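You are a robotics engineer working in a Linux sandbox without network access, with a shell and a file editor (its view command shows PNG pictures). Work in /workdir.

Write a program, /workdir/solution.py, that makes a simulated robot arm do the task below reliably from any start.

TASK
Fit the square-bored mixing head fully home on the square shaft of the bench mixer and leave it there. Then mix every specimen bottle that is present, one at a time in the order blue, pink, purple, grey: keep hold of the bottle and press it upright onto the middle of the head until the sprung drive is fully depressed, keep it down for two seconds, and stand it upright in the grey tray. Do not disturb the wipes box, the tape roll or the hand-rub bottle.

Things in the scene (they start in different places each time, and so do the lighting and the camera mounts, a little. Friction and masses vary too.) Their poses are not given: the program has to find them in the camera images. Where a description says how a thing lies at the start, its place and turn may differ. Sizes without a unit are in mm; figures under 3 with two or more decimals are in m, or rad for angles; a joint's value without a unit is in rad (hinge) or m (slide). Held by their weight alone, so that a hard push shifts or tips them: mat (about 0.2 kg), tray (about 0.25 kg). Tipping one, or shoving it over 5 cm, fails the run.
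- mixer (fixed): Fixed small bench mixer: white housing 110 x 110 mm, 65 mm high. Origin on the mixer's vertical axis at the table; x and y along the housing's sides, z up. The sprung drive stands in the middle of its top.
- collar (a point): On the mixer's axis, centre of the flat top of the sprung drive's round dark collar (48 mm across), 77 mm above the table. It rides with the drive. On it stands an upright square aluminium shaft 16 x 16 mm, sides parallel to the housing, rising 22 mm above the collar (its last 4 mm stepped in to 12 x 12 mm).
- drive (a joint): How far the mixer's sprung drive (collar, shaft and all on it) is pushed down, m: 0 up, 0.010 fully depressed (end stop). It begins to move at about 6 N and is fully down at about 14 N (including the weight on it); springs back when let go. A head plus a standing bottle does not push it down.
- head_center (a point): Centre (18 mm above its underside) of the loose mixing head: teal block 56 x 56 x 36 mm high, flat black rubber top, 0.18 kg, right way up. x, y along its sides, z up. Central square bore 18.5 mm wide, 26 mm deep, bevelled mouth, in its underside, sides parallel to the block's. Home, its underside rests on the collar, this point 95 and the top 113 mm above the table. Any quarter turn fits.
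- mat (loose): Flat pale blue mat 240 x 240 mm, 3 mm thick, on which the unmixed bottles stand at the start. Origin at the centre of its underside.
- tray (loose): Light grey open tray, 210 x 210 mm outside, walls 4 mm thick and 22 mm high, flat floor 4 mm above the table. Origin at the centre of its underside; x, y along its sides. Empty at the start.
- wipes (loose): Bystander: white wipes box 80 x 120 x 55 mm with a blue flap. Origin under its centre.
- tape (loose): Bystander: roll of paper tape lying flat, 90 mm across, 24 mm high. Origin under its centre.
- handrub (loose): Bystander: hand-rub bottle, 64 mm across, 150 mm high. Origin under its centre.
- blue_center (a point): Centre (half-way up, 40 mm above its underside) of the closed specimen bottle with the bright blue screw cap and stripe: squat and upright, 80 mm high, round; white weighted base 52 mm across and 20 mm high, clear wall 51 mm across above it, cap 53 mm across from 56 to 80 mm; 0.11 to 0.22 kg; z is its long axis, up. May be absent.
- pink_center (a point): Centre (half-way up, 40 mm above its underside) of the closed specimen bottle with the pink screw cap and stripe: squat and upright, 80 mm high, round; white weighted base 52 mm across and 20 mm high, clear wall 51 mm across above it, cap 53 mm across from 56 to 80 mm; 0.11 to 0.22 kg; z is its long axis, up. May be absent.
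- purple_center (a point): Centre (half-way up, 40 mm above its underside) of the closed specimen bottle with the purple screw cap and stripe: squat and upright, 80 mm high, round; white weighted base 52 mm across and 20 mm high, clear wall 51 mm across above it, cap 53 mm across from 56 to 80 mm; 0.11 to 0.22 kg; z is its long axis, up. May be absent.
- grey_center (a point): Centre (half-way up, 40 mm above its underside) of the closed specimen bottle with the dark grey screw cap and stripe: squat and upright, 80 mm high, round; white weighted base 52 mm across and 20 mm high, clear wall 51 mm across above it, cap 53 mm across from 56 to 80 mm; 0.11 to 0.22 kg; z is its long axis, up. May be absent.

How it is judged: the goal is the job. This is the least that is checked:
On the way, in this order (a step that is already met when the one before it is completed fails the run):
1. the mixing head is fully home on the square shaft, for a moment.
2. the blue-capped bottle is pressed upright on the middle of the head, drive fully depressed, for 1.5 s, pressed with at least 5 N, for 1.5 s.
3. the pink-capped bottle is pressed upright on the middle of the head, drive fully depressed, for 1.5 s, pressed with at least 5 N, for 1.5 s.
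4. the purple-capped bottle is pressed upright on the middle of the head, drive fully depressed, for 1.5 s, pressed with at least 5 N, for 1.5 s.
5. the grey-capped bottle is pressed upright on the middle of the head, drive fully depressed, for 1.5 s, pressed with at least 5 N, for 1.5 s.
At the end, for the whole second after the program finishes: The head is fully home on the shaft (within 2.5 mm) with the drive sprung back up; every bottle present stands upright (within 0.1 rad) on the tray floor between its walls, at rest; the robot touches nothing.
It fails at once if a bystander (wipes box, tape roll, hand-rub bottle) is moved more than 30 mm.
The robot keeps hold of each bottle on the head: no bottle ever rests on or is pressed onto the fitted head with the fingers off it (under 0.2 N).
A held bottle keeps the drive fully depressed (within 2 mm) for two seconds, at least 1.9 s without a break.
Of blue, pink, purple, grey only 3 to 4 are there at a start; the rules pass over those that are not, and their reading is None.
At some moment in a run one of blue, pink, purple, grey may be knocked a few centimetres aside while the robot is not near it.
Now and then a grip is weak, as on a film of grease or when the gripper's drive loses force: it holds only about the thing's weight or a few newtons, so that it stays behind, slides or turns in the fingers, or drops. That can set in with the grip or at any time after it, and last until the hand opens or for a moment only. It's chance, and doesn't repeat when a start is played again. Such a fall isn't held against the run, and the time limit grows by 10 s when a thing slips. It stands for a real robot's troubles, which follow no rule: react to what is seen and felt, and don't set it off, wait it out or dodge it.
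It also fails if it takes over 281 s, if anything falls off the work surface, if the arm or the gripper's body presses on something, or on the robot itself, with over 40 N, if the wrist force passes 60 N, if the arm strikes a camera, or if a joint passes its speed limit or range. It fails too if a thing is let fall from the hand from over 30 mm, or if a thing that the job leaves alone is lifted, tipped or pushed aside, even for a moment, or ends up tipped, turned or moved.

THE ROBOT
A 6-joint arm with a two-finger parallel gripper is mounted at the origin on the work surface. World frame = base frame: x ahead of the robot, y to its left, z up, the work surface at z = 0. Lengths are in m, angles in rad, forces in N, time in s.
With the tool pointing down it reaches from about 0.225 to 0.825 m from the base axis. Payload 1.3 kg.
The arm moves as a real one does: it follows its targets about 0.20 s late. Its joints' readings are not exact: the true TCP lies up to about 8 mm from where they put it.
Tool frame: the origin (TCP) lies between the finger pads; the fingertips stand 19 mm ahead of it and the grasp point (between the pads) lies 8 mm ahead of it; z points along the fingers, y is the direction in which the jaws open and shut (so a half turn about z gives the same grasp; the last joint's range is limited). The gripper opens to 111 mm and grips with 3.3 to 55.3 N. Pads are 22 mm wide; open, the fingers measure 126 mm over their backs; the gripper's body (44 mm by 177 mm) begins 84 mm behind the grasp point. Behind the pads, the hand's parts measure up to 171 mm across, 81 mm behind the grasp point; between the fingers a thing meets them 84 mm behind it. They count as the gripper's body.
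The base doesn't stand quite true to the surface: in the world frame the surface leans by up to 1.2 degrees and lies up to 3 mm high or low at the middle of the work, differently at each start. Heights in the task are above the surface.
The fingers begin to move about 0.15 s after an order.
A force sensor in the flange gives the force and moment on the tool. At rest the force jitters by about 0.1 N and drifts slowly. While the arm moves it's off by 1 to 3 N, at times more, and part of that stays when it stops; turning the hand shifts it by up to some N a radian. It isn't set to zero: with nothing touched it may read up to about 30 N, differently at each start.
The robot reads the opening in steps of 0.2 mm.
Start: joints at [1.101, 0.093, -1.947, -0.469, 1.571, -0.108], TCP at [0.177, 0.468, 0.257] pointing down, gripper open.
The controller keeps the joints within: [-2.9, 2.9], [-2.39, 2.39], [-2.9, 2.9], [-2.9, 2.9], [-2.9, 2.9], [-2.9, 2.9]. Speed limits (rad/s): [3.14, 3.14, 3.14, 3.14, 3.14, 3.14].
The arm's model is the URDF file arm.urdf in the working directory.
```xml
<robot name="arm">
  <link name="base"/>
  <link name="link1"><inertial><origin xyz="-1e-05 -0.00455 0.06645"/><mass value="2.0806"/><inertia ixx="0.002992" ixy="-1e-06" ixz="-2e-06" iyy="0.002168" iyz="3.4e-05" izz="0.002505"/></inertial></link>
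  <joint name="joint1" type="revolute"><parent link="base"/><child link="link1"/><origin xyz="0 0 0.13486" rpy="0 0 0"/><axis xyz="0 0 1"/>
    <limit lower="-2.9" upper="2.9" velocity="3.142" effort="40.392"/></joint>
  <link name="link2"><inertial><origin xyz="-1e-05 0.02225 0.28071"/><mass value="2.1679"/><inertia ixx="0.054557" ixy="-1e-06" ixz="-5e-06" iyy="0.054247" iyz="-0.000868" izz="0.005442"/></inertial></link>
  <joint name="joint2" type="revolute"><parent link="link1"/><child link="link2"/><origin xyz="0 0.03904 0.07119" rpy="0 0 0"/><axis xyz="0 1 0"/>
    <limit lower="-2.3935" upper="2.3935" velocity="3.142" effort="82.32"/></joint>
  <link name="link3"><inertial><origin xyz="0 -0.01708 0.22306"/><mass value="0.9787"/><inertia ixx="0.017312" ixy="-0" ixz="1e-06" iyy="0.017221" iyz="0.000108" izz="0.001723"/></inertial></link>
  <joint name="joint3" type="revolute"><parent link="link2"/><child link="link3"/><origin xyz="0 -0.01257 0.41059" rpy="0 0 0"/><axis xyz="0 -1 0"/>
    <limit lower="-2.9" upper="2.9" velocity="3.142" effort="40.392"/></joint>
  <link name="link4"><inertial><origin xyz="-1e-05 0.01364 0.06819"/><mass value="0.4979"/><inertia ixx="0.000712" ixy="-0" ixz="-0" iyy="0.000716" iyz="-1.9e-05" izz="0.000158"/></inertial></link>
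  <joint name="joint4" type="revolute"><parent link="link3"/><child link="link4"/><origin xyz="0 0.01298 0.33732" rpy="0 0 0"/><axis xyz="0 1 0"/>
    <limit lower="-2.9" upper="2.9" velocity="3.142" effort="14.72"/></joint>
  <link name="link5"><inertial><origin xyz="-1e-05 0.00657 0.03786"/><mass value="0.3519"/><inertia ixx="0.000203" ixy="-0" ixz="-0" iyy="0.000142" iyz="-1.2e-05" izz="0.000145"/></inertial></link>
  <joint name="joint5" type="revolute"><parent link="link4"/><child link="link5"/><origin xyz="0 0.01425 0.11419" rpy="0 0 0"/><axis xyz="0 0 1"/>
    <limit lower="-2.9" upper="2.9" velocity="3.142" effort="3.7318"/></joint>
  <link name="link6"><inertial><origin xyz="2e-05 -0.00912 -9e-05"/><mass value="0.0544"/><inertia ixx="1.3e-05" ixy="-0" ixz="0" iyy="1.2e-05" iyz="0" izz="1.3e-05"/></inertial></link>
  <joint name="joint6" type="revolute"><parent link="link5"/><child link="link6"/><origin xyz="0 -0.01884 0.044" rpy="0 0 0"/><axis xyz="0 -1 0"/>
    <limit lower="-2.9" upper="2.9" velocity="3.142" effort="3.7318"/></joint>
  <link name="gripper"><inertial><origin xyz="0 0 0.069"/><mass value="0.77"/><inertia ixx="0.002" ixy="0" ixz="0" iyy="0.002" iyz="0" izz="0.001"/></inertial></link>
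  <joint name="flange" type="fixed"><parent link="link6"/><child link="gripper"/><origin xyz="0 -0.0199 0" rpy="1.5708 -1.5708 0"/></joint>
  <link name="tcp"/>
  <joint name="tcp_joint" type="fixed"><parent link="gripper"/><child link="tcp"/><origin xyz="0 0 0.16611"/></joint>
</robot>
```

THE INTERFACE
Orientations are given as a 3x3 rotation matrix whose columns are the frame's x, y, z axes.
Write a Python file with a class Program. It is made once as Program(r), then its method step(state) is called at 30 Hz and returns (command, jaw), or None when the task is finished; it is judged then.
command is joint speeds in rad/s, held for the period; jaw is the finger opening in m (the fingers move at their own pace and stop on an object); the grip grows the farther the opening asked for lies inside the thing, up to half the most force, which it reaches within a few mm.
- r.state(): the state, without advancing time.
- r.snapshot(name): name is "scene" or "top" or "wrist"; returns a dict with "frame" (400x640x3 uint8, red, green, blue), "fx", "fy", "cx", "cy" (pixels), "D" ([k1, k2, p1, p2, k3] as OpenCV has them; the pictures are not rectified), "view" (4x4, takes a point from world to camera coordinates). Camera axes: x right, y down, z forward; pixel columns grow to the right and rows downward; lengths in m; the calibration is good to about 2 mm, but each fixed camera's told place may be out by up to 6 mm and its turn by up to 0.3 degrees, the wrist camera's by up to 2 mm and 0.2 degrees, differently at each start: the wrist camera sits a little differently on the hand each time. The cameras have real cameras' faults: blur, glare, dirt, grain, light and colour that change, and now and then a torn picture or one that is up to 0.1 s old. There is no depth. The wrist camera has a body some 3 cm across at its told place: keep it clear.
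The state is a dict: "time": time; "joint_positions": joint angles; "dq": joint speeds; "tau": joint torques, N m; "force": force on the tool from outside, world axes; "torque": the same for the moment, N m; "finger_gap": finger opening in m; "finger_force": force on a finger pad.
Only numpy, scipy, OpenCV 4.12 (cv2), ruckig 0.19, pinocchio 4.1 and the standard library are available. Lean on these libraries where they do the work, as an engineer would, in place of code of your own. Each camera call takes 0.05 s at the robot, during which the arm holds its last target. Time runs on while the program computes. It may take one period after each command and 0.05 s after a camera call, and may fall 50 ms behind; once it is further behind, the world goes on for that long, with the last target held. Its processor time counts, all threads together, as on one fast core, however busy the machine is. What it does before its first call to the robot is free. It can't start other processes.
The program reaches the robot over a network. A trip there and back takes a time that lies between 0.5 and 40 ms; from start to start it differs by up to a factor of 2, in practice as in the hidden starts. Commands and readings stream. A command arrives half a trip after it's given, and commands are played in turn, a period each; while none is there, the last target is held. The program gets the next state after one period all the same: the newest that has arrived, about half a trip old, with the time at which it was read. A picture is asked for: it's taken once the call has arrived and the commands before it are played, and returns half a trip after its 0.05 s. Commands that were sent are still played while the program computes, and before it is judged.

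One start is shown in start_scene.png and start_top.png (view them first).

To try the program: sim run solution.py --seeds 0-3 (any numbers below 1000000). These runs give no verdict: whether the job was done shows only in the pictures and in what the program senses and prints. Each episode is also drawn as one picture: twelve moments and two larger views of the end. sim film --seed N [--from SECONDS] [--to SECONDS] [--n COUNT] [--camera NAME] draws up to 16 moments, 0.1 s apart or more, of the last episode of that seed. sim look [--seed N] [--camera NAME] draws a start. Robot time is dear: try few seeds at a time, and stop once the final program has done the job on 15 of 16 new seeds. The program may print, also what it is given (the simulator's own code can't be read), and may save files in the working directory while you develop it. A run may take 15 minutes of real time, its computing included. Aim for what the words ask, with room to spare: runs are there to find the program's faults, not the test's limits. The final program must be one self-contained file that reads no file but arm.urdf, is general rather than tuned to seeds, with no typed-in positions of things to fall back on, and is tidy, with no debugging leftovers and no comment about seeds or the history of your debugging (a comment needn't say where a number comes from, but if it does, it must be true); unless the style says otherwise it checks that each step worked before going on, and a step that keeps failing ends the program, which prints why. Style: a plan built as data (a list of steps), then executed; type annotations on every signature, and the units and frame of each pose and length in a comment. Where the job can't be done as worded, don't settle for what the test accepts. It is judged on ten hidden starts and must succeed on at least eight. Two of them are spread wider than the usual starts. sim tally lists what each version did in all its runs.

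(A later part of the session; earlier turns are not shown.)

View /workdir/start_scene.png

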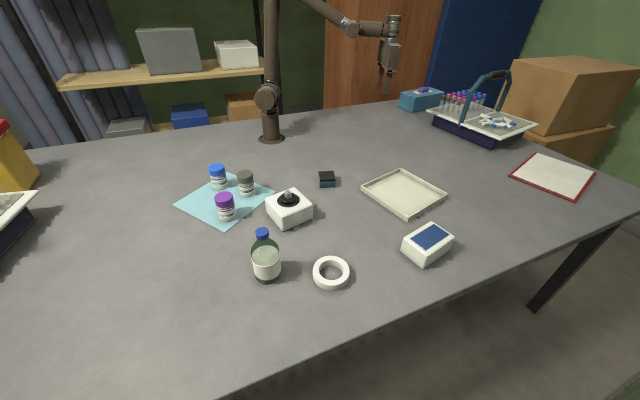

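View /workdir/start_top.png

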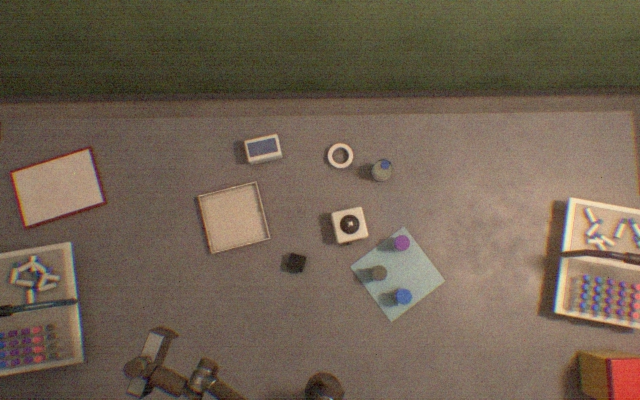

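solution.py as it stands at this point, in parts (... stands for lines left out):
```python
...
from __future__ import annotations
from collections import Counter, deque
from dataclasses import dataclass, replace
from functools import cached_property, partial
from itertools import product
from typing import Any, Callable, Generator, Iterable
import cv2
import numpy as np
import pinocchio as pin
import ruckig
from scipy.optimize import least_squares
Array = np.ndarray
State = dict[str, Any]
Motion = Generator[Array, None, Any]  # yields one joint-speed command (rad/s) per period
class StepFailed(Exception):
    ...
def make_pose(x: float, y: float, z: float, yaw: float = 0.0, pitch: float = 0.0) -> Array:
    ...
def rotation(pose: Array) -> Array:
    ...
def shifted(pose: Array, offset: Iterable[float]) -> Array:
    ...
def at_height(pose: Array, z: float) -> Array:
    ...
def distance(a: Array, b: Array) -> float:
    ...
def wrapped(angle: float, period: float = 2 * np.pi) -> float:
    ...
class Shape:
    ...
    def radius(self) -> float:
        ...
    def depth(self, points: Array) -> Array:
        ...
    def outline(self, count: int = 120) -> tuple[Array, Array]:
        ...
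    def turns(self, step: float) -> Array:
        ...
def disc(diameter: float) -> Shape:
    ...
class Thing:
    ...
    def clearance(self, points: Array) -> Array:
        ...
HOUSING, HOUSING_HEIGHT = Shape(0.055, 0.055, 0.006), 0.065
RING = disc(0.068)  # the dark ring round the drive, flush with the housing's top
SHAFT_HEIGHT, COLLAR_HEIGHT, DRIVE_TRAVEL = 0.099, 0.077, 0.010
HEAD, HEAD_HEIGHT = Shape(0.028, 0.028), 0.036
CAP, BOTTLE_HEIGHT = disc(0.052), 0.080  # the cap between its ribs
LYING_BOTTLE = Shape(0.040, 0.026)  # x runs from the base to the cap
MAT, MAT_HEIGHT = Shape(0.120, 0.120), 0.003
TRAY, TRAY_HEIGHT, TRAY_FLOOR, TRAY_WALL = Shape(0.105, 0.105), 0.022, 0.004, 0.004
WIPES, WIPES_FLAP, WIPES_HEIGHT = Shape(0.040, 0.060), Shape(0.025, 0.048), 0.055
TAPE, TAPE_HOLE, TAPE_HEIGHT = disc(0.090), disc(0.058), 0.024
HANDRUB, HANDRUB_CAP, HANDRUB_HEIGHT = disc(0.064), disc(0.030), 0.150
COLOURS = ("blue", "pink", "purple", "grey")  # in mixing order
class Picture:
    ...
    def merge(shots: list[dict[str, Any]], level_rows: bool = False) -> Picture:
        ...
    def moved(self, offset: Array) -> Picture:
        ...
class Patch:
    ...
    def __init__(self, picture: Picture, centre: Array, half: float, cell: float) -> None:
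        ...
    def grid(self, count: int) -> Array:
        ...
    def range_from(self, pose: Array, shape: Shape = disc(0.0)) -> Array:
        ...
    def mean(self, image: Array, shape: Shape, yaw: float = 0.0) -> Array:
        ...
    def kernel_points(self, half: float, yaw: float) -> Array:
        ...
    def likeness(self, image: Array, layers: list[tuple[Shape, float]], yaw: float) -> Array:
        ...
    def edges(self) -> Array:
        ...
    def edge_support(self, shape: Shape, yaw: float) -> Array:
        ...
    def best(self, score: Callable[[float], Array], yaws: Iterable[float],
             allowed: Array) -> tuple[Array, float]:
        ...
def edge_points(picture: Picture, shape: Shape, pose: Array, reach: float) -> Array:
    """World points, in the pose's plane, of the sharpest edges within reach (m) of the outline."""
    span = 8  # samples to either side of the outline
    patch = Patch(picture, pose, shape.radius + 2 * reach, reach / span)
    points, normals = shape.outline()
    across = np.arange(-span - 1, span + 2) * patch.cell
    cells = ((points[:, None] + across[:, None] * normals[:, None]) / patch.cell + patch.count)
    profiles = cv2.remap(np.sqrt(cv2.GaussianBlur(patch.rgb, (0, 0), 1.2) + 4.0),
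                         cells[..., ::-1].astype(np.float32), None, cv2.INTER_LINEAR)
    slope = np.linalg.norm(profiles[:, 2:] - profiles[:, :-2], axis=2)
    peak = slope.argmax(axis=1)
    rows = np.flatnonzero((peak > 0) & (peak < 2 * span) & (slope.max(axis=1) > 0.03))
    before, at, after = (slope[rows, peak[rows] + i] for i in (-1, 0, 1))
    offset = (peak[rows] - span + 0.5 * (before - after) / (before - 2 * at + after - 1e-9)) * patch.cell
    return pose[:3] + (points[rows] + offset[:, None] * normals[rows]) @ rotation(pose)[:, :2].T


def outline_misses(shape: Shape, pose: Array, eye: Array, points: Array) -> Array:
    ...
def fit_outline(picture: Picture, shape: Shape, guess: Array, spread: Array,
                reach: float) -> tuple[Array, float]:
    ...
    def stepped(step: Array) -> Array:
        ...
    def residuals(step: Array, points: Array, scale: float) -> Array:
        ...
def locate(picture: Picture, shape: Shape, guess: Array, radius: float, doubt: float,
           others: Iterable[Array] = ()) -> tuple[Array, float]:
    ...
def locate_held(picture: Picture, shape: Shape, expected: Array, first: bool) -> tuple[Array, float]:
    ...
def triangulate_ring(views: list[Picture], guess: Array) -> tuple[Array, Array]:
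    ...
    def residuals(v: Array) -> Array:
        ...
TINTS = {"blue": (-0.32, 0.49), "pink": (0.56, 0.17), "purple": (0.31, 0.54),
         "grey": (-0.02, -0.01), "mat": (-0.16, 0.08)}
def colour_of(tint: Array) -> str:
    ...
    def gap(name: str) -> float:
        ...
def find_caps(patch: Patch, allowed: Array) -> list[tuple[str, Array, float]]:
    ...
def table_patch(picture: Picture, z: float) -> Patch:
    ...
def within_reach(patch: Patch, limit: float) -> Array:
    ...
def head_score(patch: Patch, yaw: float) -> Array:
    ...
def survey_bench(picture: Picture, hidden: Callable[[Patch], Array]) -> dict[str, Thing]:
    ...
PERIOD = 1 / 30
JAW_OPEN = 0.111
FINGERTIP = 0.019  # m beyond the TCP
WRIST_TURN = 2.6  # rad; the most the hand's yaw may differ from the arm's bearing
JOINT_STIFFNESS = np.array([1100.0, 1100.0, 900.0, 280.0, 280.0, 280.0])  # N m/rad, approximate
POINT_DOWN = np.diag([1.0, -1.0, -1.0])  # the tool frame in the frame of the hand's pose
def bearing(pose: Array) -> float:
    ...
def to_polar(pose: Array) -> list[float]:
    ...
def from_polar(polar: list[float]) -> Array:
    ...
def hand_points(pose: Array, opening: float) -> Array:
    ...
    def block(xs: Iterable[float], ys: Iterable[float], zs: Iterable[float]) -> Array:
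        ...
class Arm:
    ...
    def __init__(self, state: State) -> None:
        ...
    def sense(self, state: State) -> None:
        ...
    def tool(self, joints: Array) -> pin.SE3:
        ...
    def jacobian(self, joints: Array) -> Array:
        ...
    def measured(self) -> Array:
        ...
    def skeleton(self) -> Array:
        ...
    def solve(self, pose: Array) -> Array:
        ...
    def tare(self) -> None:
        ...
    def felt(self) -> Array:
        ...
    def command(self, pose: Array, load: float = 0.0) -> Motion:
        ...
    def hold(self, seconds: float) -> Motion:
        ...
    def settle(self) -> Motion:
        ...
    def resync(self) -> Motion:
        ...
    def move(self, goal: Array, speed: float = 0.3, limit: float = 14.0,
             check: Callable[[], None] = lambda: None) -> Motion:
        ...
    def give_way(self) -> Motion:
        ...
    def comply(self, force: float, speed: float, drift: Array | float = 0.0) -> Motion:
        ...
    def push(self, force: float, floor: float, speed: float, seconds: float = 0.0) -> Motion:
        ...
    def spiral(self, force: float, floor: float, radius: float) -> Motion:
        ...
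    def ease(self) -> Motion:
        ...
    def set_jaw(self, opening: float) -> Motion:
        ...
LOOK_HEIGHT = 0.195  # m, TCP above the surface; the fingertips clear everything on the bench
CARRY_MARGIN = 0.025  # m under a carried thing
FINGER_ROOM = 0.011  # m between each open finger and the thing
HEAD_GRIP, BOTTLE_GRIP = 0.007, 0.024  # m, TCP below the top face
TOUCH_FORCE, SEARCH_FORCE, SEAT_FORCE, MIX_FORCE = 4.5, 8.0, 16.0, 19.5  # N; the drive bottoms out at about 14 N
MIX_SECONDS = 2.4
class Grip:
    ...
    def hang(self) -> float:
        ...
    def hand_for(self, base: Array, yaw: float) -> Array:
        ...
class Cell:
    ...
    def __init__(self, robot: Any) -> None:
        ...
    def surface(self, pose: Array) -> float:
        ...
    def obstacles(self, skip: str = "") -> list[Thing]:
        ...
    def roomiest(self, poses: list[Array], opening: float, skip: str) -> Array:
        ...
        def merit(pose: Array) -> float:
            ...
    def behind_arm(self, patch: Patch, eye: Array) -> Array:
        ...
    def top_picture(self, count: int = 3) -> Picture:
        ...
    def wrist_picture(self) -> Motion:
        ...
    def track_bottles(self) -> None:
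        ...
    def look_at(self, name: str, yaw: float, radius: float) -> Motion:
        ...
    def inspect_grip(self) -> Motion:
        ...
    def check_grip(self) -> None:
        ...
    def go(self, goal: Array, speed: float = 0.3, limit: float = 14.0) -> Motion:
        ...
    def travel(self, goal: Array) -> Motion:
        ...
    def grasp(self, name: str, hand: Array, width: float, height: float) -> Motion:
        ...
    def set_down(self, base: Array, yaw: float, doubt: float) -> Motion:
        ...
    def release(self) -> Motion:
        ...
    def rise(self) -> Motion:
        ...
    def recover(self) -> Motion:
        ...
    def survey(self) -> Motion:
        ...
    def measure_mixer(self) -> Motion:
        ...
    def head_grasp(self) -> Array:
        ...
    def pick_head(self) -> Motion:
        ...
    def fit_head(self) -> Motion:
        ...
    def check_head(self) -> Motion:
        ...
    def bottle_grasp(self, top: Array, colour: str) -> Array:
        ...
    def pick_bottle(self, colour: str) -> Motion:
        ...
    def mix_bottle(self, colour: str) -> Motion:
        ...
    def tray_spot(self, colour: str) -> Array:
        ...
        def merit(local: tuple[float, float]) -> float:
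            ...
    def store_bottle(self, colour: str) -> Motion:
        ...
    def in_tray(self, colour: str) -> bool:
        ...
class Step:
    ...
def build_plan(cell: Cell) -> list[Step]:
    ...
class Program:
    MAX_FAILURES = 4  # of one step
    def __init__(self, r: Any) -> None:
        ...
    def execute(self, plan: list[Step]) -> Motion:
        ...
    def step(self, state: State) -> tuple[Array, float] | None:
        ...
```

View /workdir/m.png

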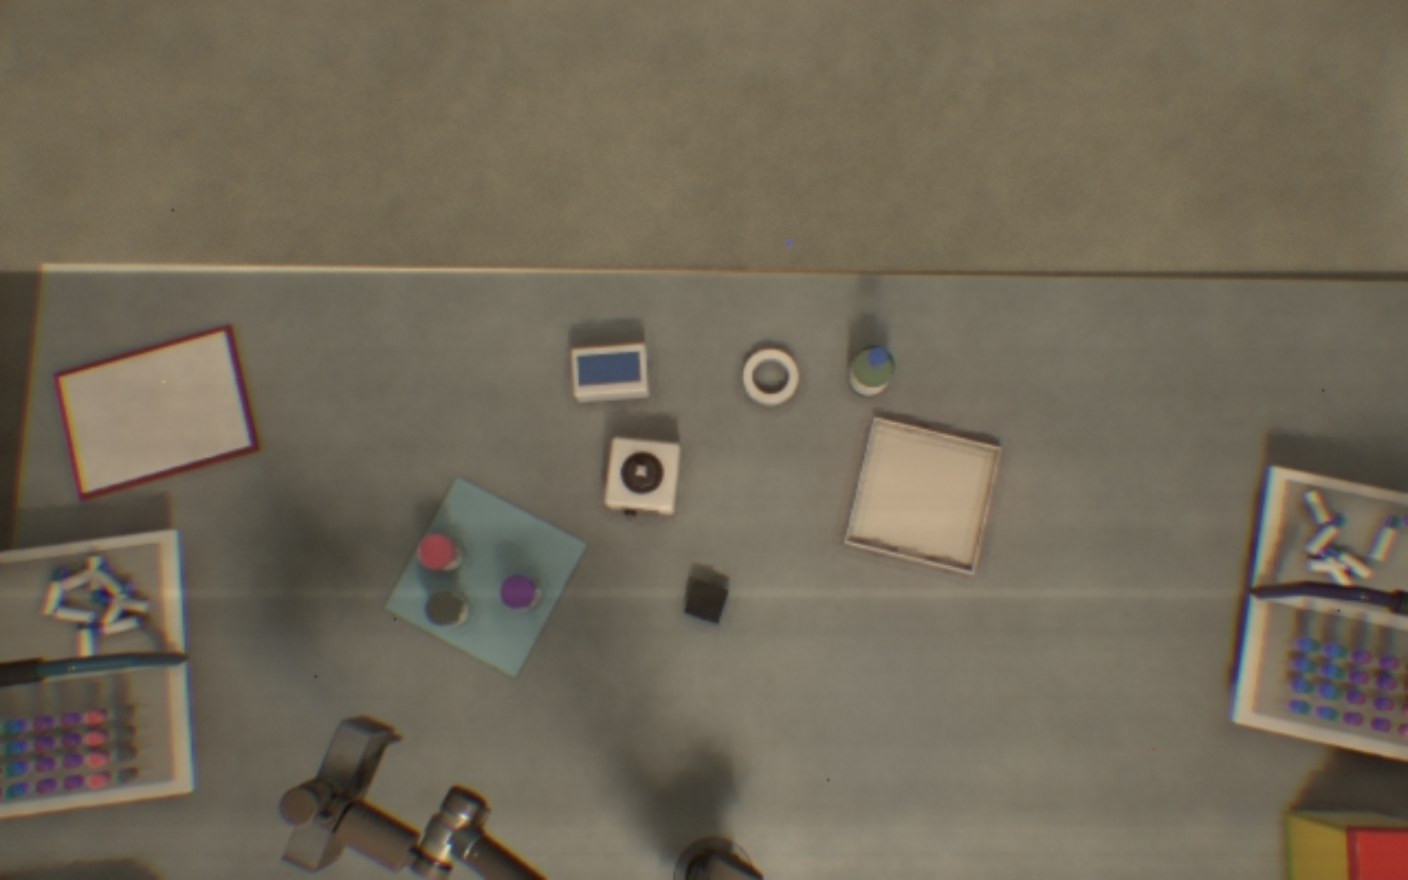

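```bash
cd /workdir; python3 - <<'E'
exec(open('dev/ld.py').read())
for s in (0,2,3):
    S=pickle.load(open(f'data/seed{s}.pkl','rb'))['states']
    print(s,[(round(a[0]['time'],1),round(a[0]['finger_force'],1)) for a in S[::3] if a[3]<.04 and a[0]['finger_gap']<.058 and abs(a[0]['finger_force']-27.6)>2.5])
trace(2,31.5,37,3); print(); trace(3,58,62,3); print(); trace(3,68,70.5,3)
import solution,inspect
src=inspect.getsource(solution.edge_points)
for seed in (3,0,2):
  L=load(seed)
  for t,n,frame,sh,g,(p,q) in L['loc']:
    if t<14 and sh[0]>.03 and L['loc'].index((t,n,frame,sh,g,(p,q))) if False else t<14 and frame is not L['loc'][2][2]: continue
    if frame[2,3]-p[2]<.17 or t>125: continue
    v=replace(Picture.merge([s[2] for s in L['shots'][n-3:n]]),frame=frame); o=[]
    for ex in(.5,1,1.6,2.2):
        exec(src.replace('np.sqrt(cv2.GaussianBlur(patch.rgb, (0, 0), 1.2) + 4.0)',f'16*(cv2.GaussianBlur((patch.rgb/255)**{ex}, (0, 0), 1.2))'),solution.__dict__)
        r,qq=solution.locate(v,Shape(*sh),g,.03,.015); o.append(f'{r[2]*1e3:.1f}({qq:.2f})')
    print(seed,round(t,1),sh[0],o)
E
```

```text
0 [(79.2, 0.0), (115.2, 14.2), (115.3, 14.1), (115.5, 14.1), (115.5, 14.1), (115.7, 14.1), (115.8, 14.1), (115.8, 14.1), (116.0, 14.1), (116.0, 14.1), (116.2, 14.1), (116.2, 14.1), (116.3, 14.1), (116.5, 14.1), (116.5, 14.1), (116.7, 14.1), (116.8, 14.1), (116.8, 14.1), (117.0, 14.1), (117.0, 14.1), (117.2, 14.1), (117.2, 14.1), (117.3, 14.1), (117.5, 14.1), (117.5, 14.1), (117.7, 14.1), (117.8, 14.1), (117.8, 14.1), (118.0, 14.1), (118.0, 14.1), (118.4, 14.1), (118.5, 14.1), (118.6, 14.1), (118.7, 14.1), (118.8, 14.1), (118.9, 14.1), (119.0, 14.1), (119.1, 14.1), (119.2, 14.1), (119.3, 14.1), (119.4, 14.1), (119.5, 14.1), (119.6, 14.1), (119.7, 14.1), (119.8, 14.1), (119.9, 14.1), (120.0, 14.1), (120.1, 14.1), (120.2, 14.1), (120.3, 14.1), (120.4, 14.1), (120.5, 14.1), (120.6, 14.1), (120.7, 14.1), (138.5, 0.0)]
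2 [(20.6, 0.7), (81.7, 0.1)]
3 [(81.4, 30.1), (196.6, 0.0)]
31.6 [ 670.9 -107.6   94.6] [ 670.7 -108.2  102.3] -0.001 0.003 [ 1.   1.3 12.2] 55.9 27.5
31.7 [ 670.9 -107.6   94.2] [ 670.7 -108.2  102. ] -0.001 0.003 [ 0.6  1.4 13.8] 55.9 27.5
31.8 [ 670.9 -107.6   93.9] [ 670.7 -108.2  102. ] -0.001 0.002 [-0.1  1.6 14.4] 55.9 27.5
31.9 [ 670.9 -107.6   93.8] [ 670.7 -108.2  102. ] -0.001 0.002 [-0.2  1.9 14.9] 55.9 27.5
32.0 [ 670.9 -107.6   94.3] [ 670.7 -108.2  102. ] -0.001 0.002 [-0.2  1.9 14.7] 55.9 27.5
32.1 [ 670.9 -107.6   96.2] [ 670.7 -108.2  102. ] -0.001 0.002 [-0.3  1.9 14.9] 55.9 27.5
32.2 [ 670.9 -107.6   98.1] [ 670.7 -108.2  102. ] -0.001 0.003 [ 0.3  1.9 14.7] 55.9 27.5
32.3 [ 670.9 -107.6   99.9] [ 670.7 -108.2  102. ] -0.001 0.003 [ 0.6  1.7 14.6] 55.9 27.5
32.4 [ 670.9 -107.5  101.8] [ 670.7 -108.2  102. ] -0.001 0.003 [ 0.4  1.6 14.6] 55.9 27.5
32.5 [ 670.9 -107.5  103.7] [ 670.7 -108.2  102. ] -0.001 0.003 [ 0.6  1.5 14.6] 55.9 27.5
32.6 [ 671.  -107.5  105.3] [ 670.6 -108.2  102.4] -0.001 0.003 [ 3.8  0.2 12.5] 55.9 27.5
32.7 [ 671.1 -107.5  106.8] [ 670.6 -108.2  103.7] -0.001 0.004 [ 4.9  0.2 11.6] 55.9 27.5
32.8 [ 671.2 -107.5  108.3] [ 670.6 -108.2  104.7] -0.001 0.004 [ 4.8  0.2 10.9] 55.9 27.5
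32.9 [ 671.3 -107.5  109.5] [ 670.6 -108.2  105.5] -0.001 0.005 [ 4.8  0.5 10.2] 55.9 27.5
33.0 [ 671.5 -107.5  110.8] [ 670.6 -108.2  106.1] -0.001 0.005 [4.5 0.  9.6] 55.9 27.5
33.1 [ 671.6 -107.5  112. ] [ 670.6 -108.3  106.8] -0.001 0.006 [4.5 0.1 9.5] 55.9 27.5
33.2 [ 671.7 -107.5  113. ] [ 670.6 -108.3  107.4] -0.001 0.006 [ 4.3 -0.3  8.3] 55.9 27.5
33.3 [ 671.8 -107.5  114. ] [ 670.6 -108.3  108. ] -0.001 0.006 [ 4.2 -0.4  8.2] 55.9 27.5
33.4 [ 671.9 -107.5  114.9] [ 670.6 -108.3  108.5] -0.001 0.007 [ 4.7 -0.1  7.4] 55.9 27.5
33.5 [ 672.1 -107.5  115.7] [ 670.6 -108.3  109.9] -0.001 0.008 [ 5.5 -0.2  6.6] 55.9 27.5
33.6 [ 672.2 -107.5  116.4] [ 670.6 -108.3  110.4] -0.001 0.008 [5.3 0.1 5.9] 55.9 27.5
33.7 [ 672.4 -107.5  117.1] [ 670.6 -108.3  110.8] -0.001 0.009 [ 5.6 -0.6  6. ] 55.9 27.5
33.8 [ 672.6 -107.5  117.8] [ 670.6 -108.3  111.1] -0.001 0.009 [ 5.9 -0.7  6.1] 55.9 27.5
33.9 [ 672.7 -107.5  118.5] [ 670.6 -108.3  111.5] -0.001 0.010 [ 5.7 -0.9  5.5] 55.9 27.5
34.0 [ 672.9 -107.5  119. ] [ 670.6 -108.3  111.8] -0.001 0.011 [ 6.6 -1.5  4.6] 55.9 27.5
34.1 [ 673.1 -107.5  119.5] [ 670.6 -108.4  112.1] -0.001 0.012 [ 7.3 -0.9  4.6] 55.9 27.5
34.2 [ 673.4 -107.5  119.9] [ 670.6 -108.4  112.2] -0.000 0.013 [ 7.2 -1.1  3.7] 55.9 27.5
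34.3 [ 673.6 -107.5  120.3] [ 670.7 -108.4  112.2] -0.000 0.014 [ 7.8 -1.1  3.2] 55.9 27.5
34.4 [ 673.9 -107.5  120.5] [ 670.7 -108.4  112.3] -0.000 0.015 [ 8.1 -1.2  2.3] 55.9 27.5
34.5 [ 674.1 -107.5  120.6] [ 670.7 -108.4  112.3] 0.000 0.015 [ 8.3 -1.3  2. ] 55.9 27.5
34.6 [ 674.1 -107.5  120.6] [ 670.7 -108.4  112.3] 0.000 0.015 [ 7.9 -1.   1.6] 55.9 27.5
34.7 [ 674.1 -107.5  120.6] [ 670.7 -108.4  112.3] 0.000 0.016 [ 7.5 -1.   1.5] 55.9 27.5
34.8 [ 674.1 -107.5  120.6] [ 670.8 -108.4  112.3] 0.000 0.015 [ 6.4 -0.9  1.8] 55.9 27.5
34.9 [ 674.1 -107.5  120.6] [ 670.8 -108.4  112.3] 0.000 0.015 [ 6.1 -1.   1.9] 55.9 27.5
35.4 [ 674.1 -107.5  120.6] [ 670.8 -108.4  112.5] 0.000 0.015 [ 6.8 -1.  -2. ] 55.9 27.5
35.5 [ 674.1 -107.5  120.6] [ 670.8 -108.4  112.5] 0.000 0.015 [ 7.  -1.2 -1.9] 55.9 27.5
35.6 [ 674.1 -107.5  120.6] [ 670.8 -108.4  112.5] 0.000 0.015 [ 6.9 -1.4 -2. ] 55.9 27.5
35.7 [ 674.1 -107.5  120.6] [ 669.3 -108.5  112. ] 0.000 0.020 [ 2.4 -0.   0.9] 58.3 0.0
35.8 [ 674.1 -107.5  120.6] [ 670.1 -108.8  113.9] -0.000 0.016 [0.6 0.5 1.9] 71.8 0.0
35.9 [ 674.1 -107.5  120.6] [ 670.7 -108.7  115.8] -0.001 0.013 [ 0.9 -0.   2. ] 77.4 0.0
36.0 [ 674.1 -107.5  120.6] [ 671.8 -108.9  117.8] -0.001 0.008 [0.6 0.3 1.7] 78.0 0.0
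36.1 [ 674.1 -107.5  120.6] [ 672.7 -109.1  119.2] -0.001 0.005 [-0.5  0.7  1.8] 78.0 0.0
36.2 [ 674.1 -107.5  122.2] [ 673.1 -109.2  119.8] -0.001 0.003 [-0.6  0.9  1.8] 78.0 0.0
36.3 [ 674.1 -107.5  129. ] [ 673.3 -109.1  120.3] -0.001 0.002 [-0.5  0.5  1.8] 78.0 0.0
36.4 [ 674.1 -107.5  142.4] [ 674.  -108.7  122.6] -0.000 -0.001 [-0.4  0.4  1.3] 78.0 0.0
36.5 [ 674.1 -107.5  160. ] [ 673.9 -108.5  128.6] 0.000 0.001 [ 0.  -0.1  1.7] 78.0 0.0
36.6 [ 674.1 -107.5  177.8] [ 673.9 -108.4  140.1] 0.000 0.001 [0.  0.9 0.9] 78.0 0.0
36.7 [ 674.1 -107.5  191.7] [ 674.5 -108.5  156.1] 0.000 -0.001 [0.  0.5 2.4] 78.0 0.0
36.8 [ 674.1 -107.5  199. ] [ 674.8 -108.6  172.8] 0.000 -0.003 [0.4 1.  1.7] 78.0 0.0
36.9 [ 674.1 -107.5  200.8] [ 675.1 -108.6  187.1] 0.000 -0.005 [0.6 0.  2.1] 78.0 0.0
37.0 [ 674.  -107.6  200.9] [ 674.8 -108.5  195.7] 0.000 -0.004 [0.3 0.8 2.6] 78.0 0.0

58.0 [549.1 102.2 145.2] [550.9 101.9 155.6] -0.001 -0.005 [-2.9  0.1 19.7] 51.7 27.6
58.1 [549.1 102.2 145.2] [550.9 101.9 155.6] -0.001 -0.005 [-2.7 -0.1 19.8] 51.7 27.6
58.2 [549.  102.2 145.2] [550.9 101.9 155.6] -0.001 -0.005 [-3.1  0.2 20. ] 51.7 27.6
58.3 [549.  102.2 145.3] [550.9 101.9 155.6] -0.001 -0.006 [-2.9  0.1 19.9] 51.7 27.6
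58.4 [548.9 102.2 147.3] [550.9 101.9 155.6] -0.001 -0.006 [-3.   0.2 19.9] 51.7 27.6
58.5 [548.8 102.2 149.3] [550.9 101.9 155.6] -0.001 -0.006 [-2.9  0.2 19.7] 51.7 27.6
58.6 [548.8 102.2 151.3] [550.8 101.9 155.6] -0.001 -0.005 [-2.8 -0.1 20.3] 51.7 27.6
58.7 [548.8 102.2 153.3] [550.3 101.8 155.6] -0.001 -0.003 [-1.4  0.1 19.2] 51.7 27.6
58.8 [548.8 102.2 154.9] [549.8 101.7 155.7] -0.001 0.001 [ 2.1  1.8 14.9] 51.7 27.6
58.9 [548.8 102.3 156.2] [549.3 101.6 155.8] -0.001 0.004 [ 3.8  1.6 11.7] 51.7 27.6
59.0 [549.  102.3 157.3] [549.2 101.6 156.1] -0.001 0.005 [ 4.9  1.3 10.7] 51.7 27.6
59.1 [549.1 102.3 158.3] [549.3 101.6 156.6] -0.001 0.004 [ 4.7  1.1 10.2] 51.7 27.6
59.2 [549.2 102.3 159.2] [549.4 101.6 157. ] -0.001 0.004 [4.1 1.1 9.4] 51.7 27.6
59.3 [549.3 102.3 160.1] [549.5 101.6 157.4] -0.001 0.003 [3.4 0.9 9.2] 51.7 27.6
59.4 [549.4 102.3 161. ] [549.5 101.6 157.8] -0.001 0.004 [2.9 0.6 8.9] 51.7 27.6
59.5 [549.4 102.3 161.9] [549.2 101.5 158.1] 0.007 0.006 [3.2 0.2 9. ] 51.7 27.6
59.6 [549.5 102.3 162.8] [548.7 101.4 158.3] 0.014 0.009 [3.4 1.3 9.2] 51.7 27.7
59.7 [549.6 102.3 163.7] [548.6 101.4 158.9] 0.015 0.009 [3.7 1.9 9.2] 51.7 27.6
59.8 [549.6 102.3 164.5] [548.6 101.3 159.5] 0.015 0.010 [3.5 1.5 7.6] 51.7 27.6
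59.9 [549.7 102.3 165.2] [548.4 101.3 160. ] 0.015 0.011 [3.8 1.  7.8] 51.7 27.6
60.0 [549.8 102.3 166. ] [548.2 101.3 160.3] 0.015 0.013 [3.6 0.6 7.6] 51.7 27.6
60.1 [549.9 102.3 166.6] [547.9 101.2 160.8] 0.012 0.014 [4.2 1.  6.4] 51.7 27.6
60.2 [550.  102.3 167.2] [547.  101.1 161.7] 0.007 0.017 [3.5 1.  5.5] 51.7 27.6
60.3 [550.  102.3 167.5] [546.6 101.1 162.9] 0.004 0.017 [3.  1.1 3.8] 51.7 27.6
60.4 [550.1 102.3 167.8] [546.6 101.1 163.8] 0.002 0.016 [2.  0.1 3.8] 51.7 27.6
60.5 [550.1 102.3 168.1] [546.7 101.1 164.5] 0.001 0.015 [1.5 0.4 3.5] 51.7 27.6
60.6 [550.1 102.3 168.4] [546.8 101.2 165. ] 0.000 0.015 [1.6 0.3 3.1] 51.7 27.6
60.7 [550.1 102.3 169.1] [546.9 101.2 165.5] -0.000 0.014 [0.9 0.4 2.8] 51.7 27.6
60.8 [550.1 102.3 172.4] [547.1 101.2 165.7] -0.001 0.013 [0.1 0.3 3.4] 51.7 27.6
60.9 [550.1 102.3 176.4] [547.2 101.3 166.1] -0.001 0.012 [-0.4  0.1  1.8] 51.7 27.7
61.0 [550.1 102.3 180.4] [547.6 101.5 167.8] -0.001 0.010 [-0.   0.3 -0.6] 51.7 27.7
61.1 [550.1 102.3 182.4] [549.2 101.7 173.2] -0.001 0.004 [-0.3  0.1  0.6] 51.7 27.7
61.2 [550.1 102.3 182.4] [549.7 101.8 177.5] -0.001 0.002 [ 0.2 -0.  -0.1] 51.7 27.7
61.3 [550.1 102.3 182.4] [550.  101.8 180.4] -0.001 0.001 [-0.  -0.2  0.2] 51.7 27.7
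61.4 [550.1 102.3 182.4] [550.  101.8 181.4] -0.001 0.001 [ 0.1  0.5 -0. ] 51.7 27.7
61.5 [550.1 102.3 182.4] [550.  101.9 181.7] -0.001 0.001 [-0.2  0.3 -0.3] 51.7 27.7
61.6 [550.1 102.3 182.5] [550.  101.9 181.9] -0.001 0.001 [ 0.2  0.3 -0.3] 51.7 27.7

68.0 [529.2 419.3  63.8] [529.4 419.   66. ] -0.001 0.000 [0.1 0.7 0.2] 51.7 27.7
68.1 [529.2 419.3  62.8] [529.4 419.   65. ] -0.001 0.000 [0.3 0.4 0.1] 51.7 27.7
68.2 [529.2 419.3  61.8] [529.4 419.   64. ] -0.001 0.000 [0.6 0.4 0.5] 51.7 27.7
68.3 [529.2 419.3  60.8] [529.4 419.   63. ] -0.001 0.001 [ 0.9 -0.1  0.7] 51.7 27.7
68.4 [529.2 419.3  59.8] [529.4 419.   62. ] -0.001 0.001 [ 0.3 -0.1  0.4] 51.7 27.7
68.5 [529.2 419.3  58.8] [529.3 418.9  61. ] -0.001 0.001 [0.4 0.1 0.2] 51.7 27.6
68.6 [529.2 419.3  57.8] [529.3 418.9  60. ] -0.001 0.001 [ 0.3 -0.1 -0.4] 51.7 27.7
68.7 [529.2 419.3  56.8] [529.5 419.   59.3] -0.002 0.000 [ 0.6  0.3 -0.8] 51.7 27.7
68.8 [529.2 419.3  56.1] [530.  419.4  59.2] -0.010 -0.002 [0.3 0.2 2.9] 51.7 27.6
68.9 [530.5 419.7  59.2] [530.5 419.7  59.2] -0.012 -0.004 [-0.8 -1.3  4.1] 51.7 27.6
69.0 [530.5 419.7  59.2] [530.6 419.7  59.2] -0.008 -0.005 [-1.  -1.5  5.9] 51.7 27.6
69.1 [530.5 419.7  59.2] [530.6 419.7  59.2] -0.006 -0.005 [-0.7 -1.5  6.1] 51.7 27.6
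69.2 [530.5 419.7  59.2] [530.5 419.6  59.1] -0.004 -0.003 [ 0.2 -1.   5.6] 51.7 27.6
69.3 [530.5 419.7  59.2] [530.4 419.5  59.1] -0.002 -0.002 [ 1.  -0.6  6.5] 51.7 27.6
69.4 [530.5 419.7  59.2] [527.3 419.2  55. ] -0.002 0.009 [0.2 0.4 1.3] 61.7 0.0
69.5 [530.5 419.7  59.2] [528.6 419.3  56.6] -0.001 0.005 [0.7 0.6 2.5] 72.0 0.0
69.6 [530.5 419.7  59.2] [528.7 418.   55.6] -0.001 0.008 [ 0.1 -0.4  1.5] 73.8 0.0
69.7 [530.5 419.7  59.2] [529.  418.4  56.1] -0.001 0.007 [0.6 0.6 1.7] 74.0 0.0
69.8 [530.5 419.7  59.9] [529.4 418.5  56.6] -0.001 0.006 [-0.1  0.   1.6] 74.0 0.0
69.9 [530.5 419.7  64.5] [529.7 418.6  56.8] -0.001 0.005 [ 0.4 -0.2  2. ] 74.0 0.0
70.0 [530.5 419.7  75.9] [530.1 418.9  57.2] -0.001 0.004 [0.4 0.3 1.3] 74.0 0.0
70.1 [530.5 419.7  93.3] [529.1 418.1  58.1] -0.001 0.011 [ 1.1 -0.3  0.8] 74.0 0.0
70.2 [530.5 419.7 113.1] [529.2 418.6  68.3] -0.001 0.009 [0.9 0.4 0.7] 74.0 0.0
70.3 [530.5 419.7 133.1] [530.5 419.4  85.5] -0.001 0.004 [1.2 0.7 2.2] 74.0 0.0
70.4 [530.5 419.7 153.1] [530.8 419.6 103.9] -0.001 0.003 [0.3 0.9 1.5] 74.0 0.0
3 12.7 0.034 ['69.3(1.00)', '70.5(1.00)', '71.7(1.00)', '72.5(0.98)']
3 16.3 0.028 ['35.2(1.00)', '36.6(0.99)', '38.4(0.95)', '39.7(0.96)']
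3 38.2 0.028 ['115.6(0.89)', '119.2(0.90)', '120.6(0.91)', '121.5(0.90)']
3 42.2 0.026 ['75.4(0.88)', '75.3(0.88)', '75.0(0.87)', '74.8(0.86)']
3 71.7 0.026 ['87.8(0.93)', '88.2(0.88)', '90.7(0.70)', '92.2(0.68)']
3 77.2 0.026 ['84.0(0.83)', '82.5(0.86)', '81.6(0.85)', '81.3(0.85)']
3 105.7 0.026 ['87.1(0.78)', '98.5(0.62)', '97.7(0.65)', '97.7(0.66)']
3 110.9 0.026 ['74.6(0.79)', '74.5(0.76)', '74.3(0.75)', '74.1(0.76)']
0 13.2 0.034 ['72.8(1.00)', '73.3(1.00)', '73.7(1.00)', '74.1(1.00)']
0 16.2 0.028 ['45.7(1.00)', '46.3(1.00)', '47.0(0.99)', '47.5(0.97)']
0 37.5 0.028 ['123.0(0.85)', '123.8(0.83)', '124.7(0.81)', '125.4(0.78)']
0 40.3 0.026 ['91.7(0.89)', '91.9(0.86)', '92.1(0.82)', '92.5(0.83)']
0 70.5 0.026 ['86.4(1.00)', '86.7(1.00)', '87.0(0.97)', '87.3(0.96)']
0 75.1 0.026 ['89.2(0.78)', '89.4(0.78)', '89.7(0.79)', '89.9(0.79)']
0 104.3 0.026 ['89.8(0.83)', '89.7(0.82)', '89.8(0.82)', '89.8(0.81)']
0 108.5 0.026 ['90.8(0.82)', '91.0(0.81)', '91.2(0.79)', '89.2(0.87)']
2 13.7 0.034 ['69.5(1.00)', '70.2(1.00)', '70.9(1.00)', '71.6(1.00)']
2 16.4 0.028 ['42.6(0.98)', '43.3(0.99)', '44.0(0.99)', '44.6(0.99)']
2 38.1 0.028 ['120.7(0.77)', '121.4(0.74)', '122.0(0.72)', '122.7(0.72)']
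2 41.5 0.026 ['86.8(0.92)', '86.1(0.93)', '85.8(0.94)', '85.6(0.94)']
2 73.0 0.026 ['82.5(0.96)', '82.9(0.87)', '78.2(0.87)', '77.2(0.87)']
2 77.5 0.026 ['83.5(0.96)', '83.5(0.95)', '83.2(0.94)', '82.2(0.91)']
2 106.2 0.026 ['83.8(0.85)', '84.2(0.82)', '84.1(0.74)', '77.6(0.78)']
2 111.1 0.026 ['88.4(0.88)', '88.8(0.87)', '89.4(0.85)', '89.8(0.84)']
```

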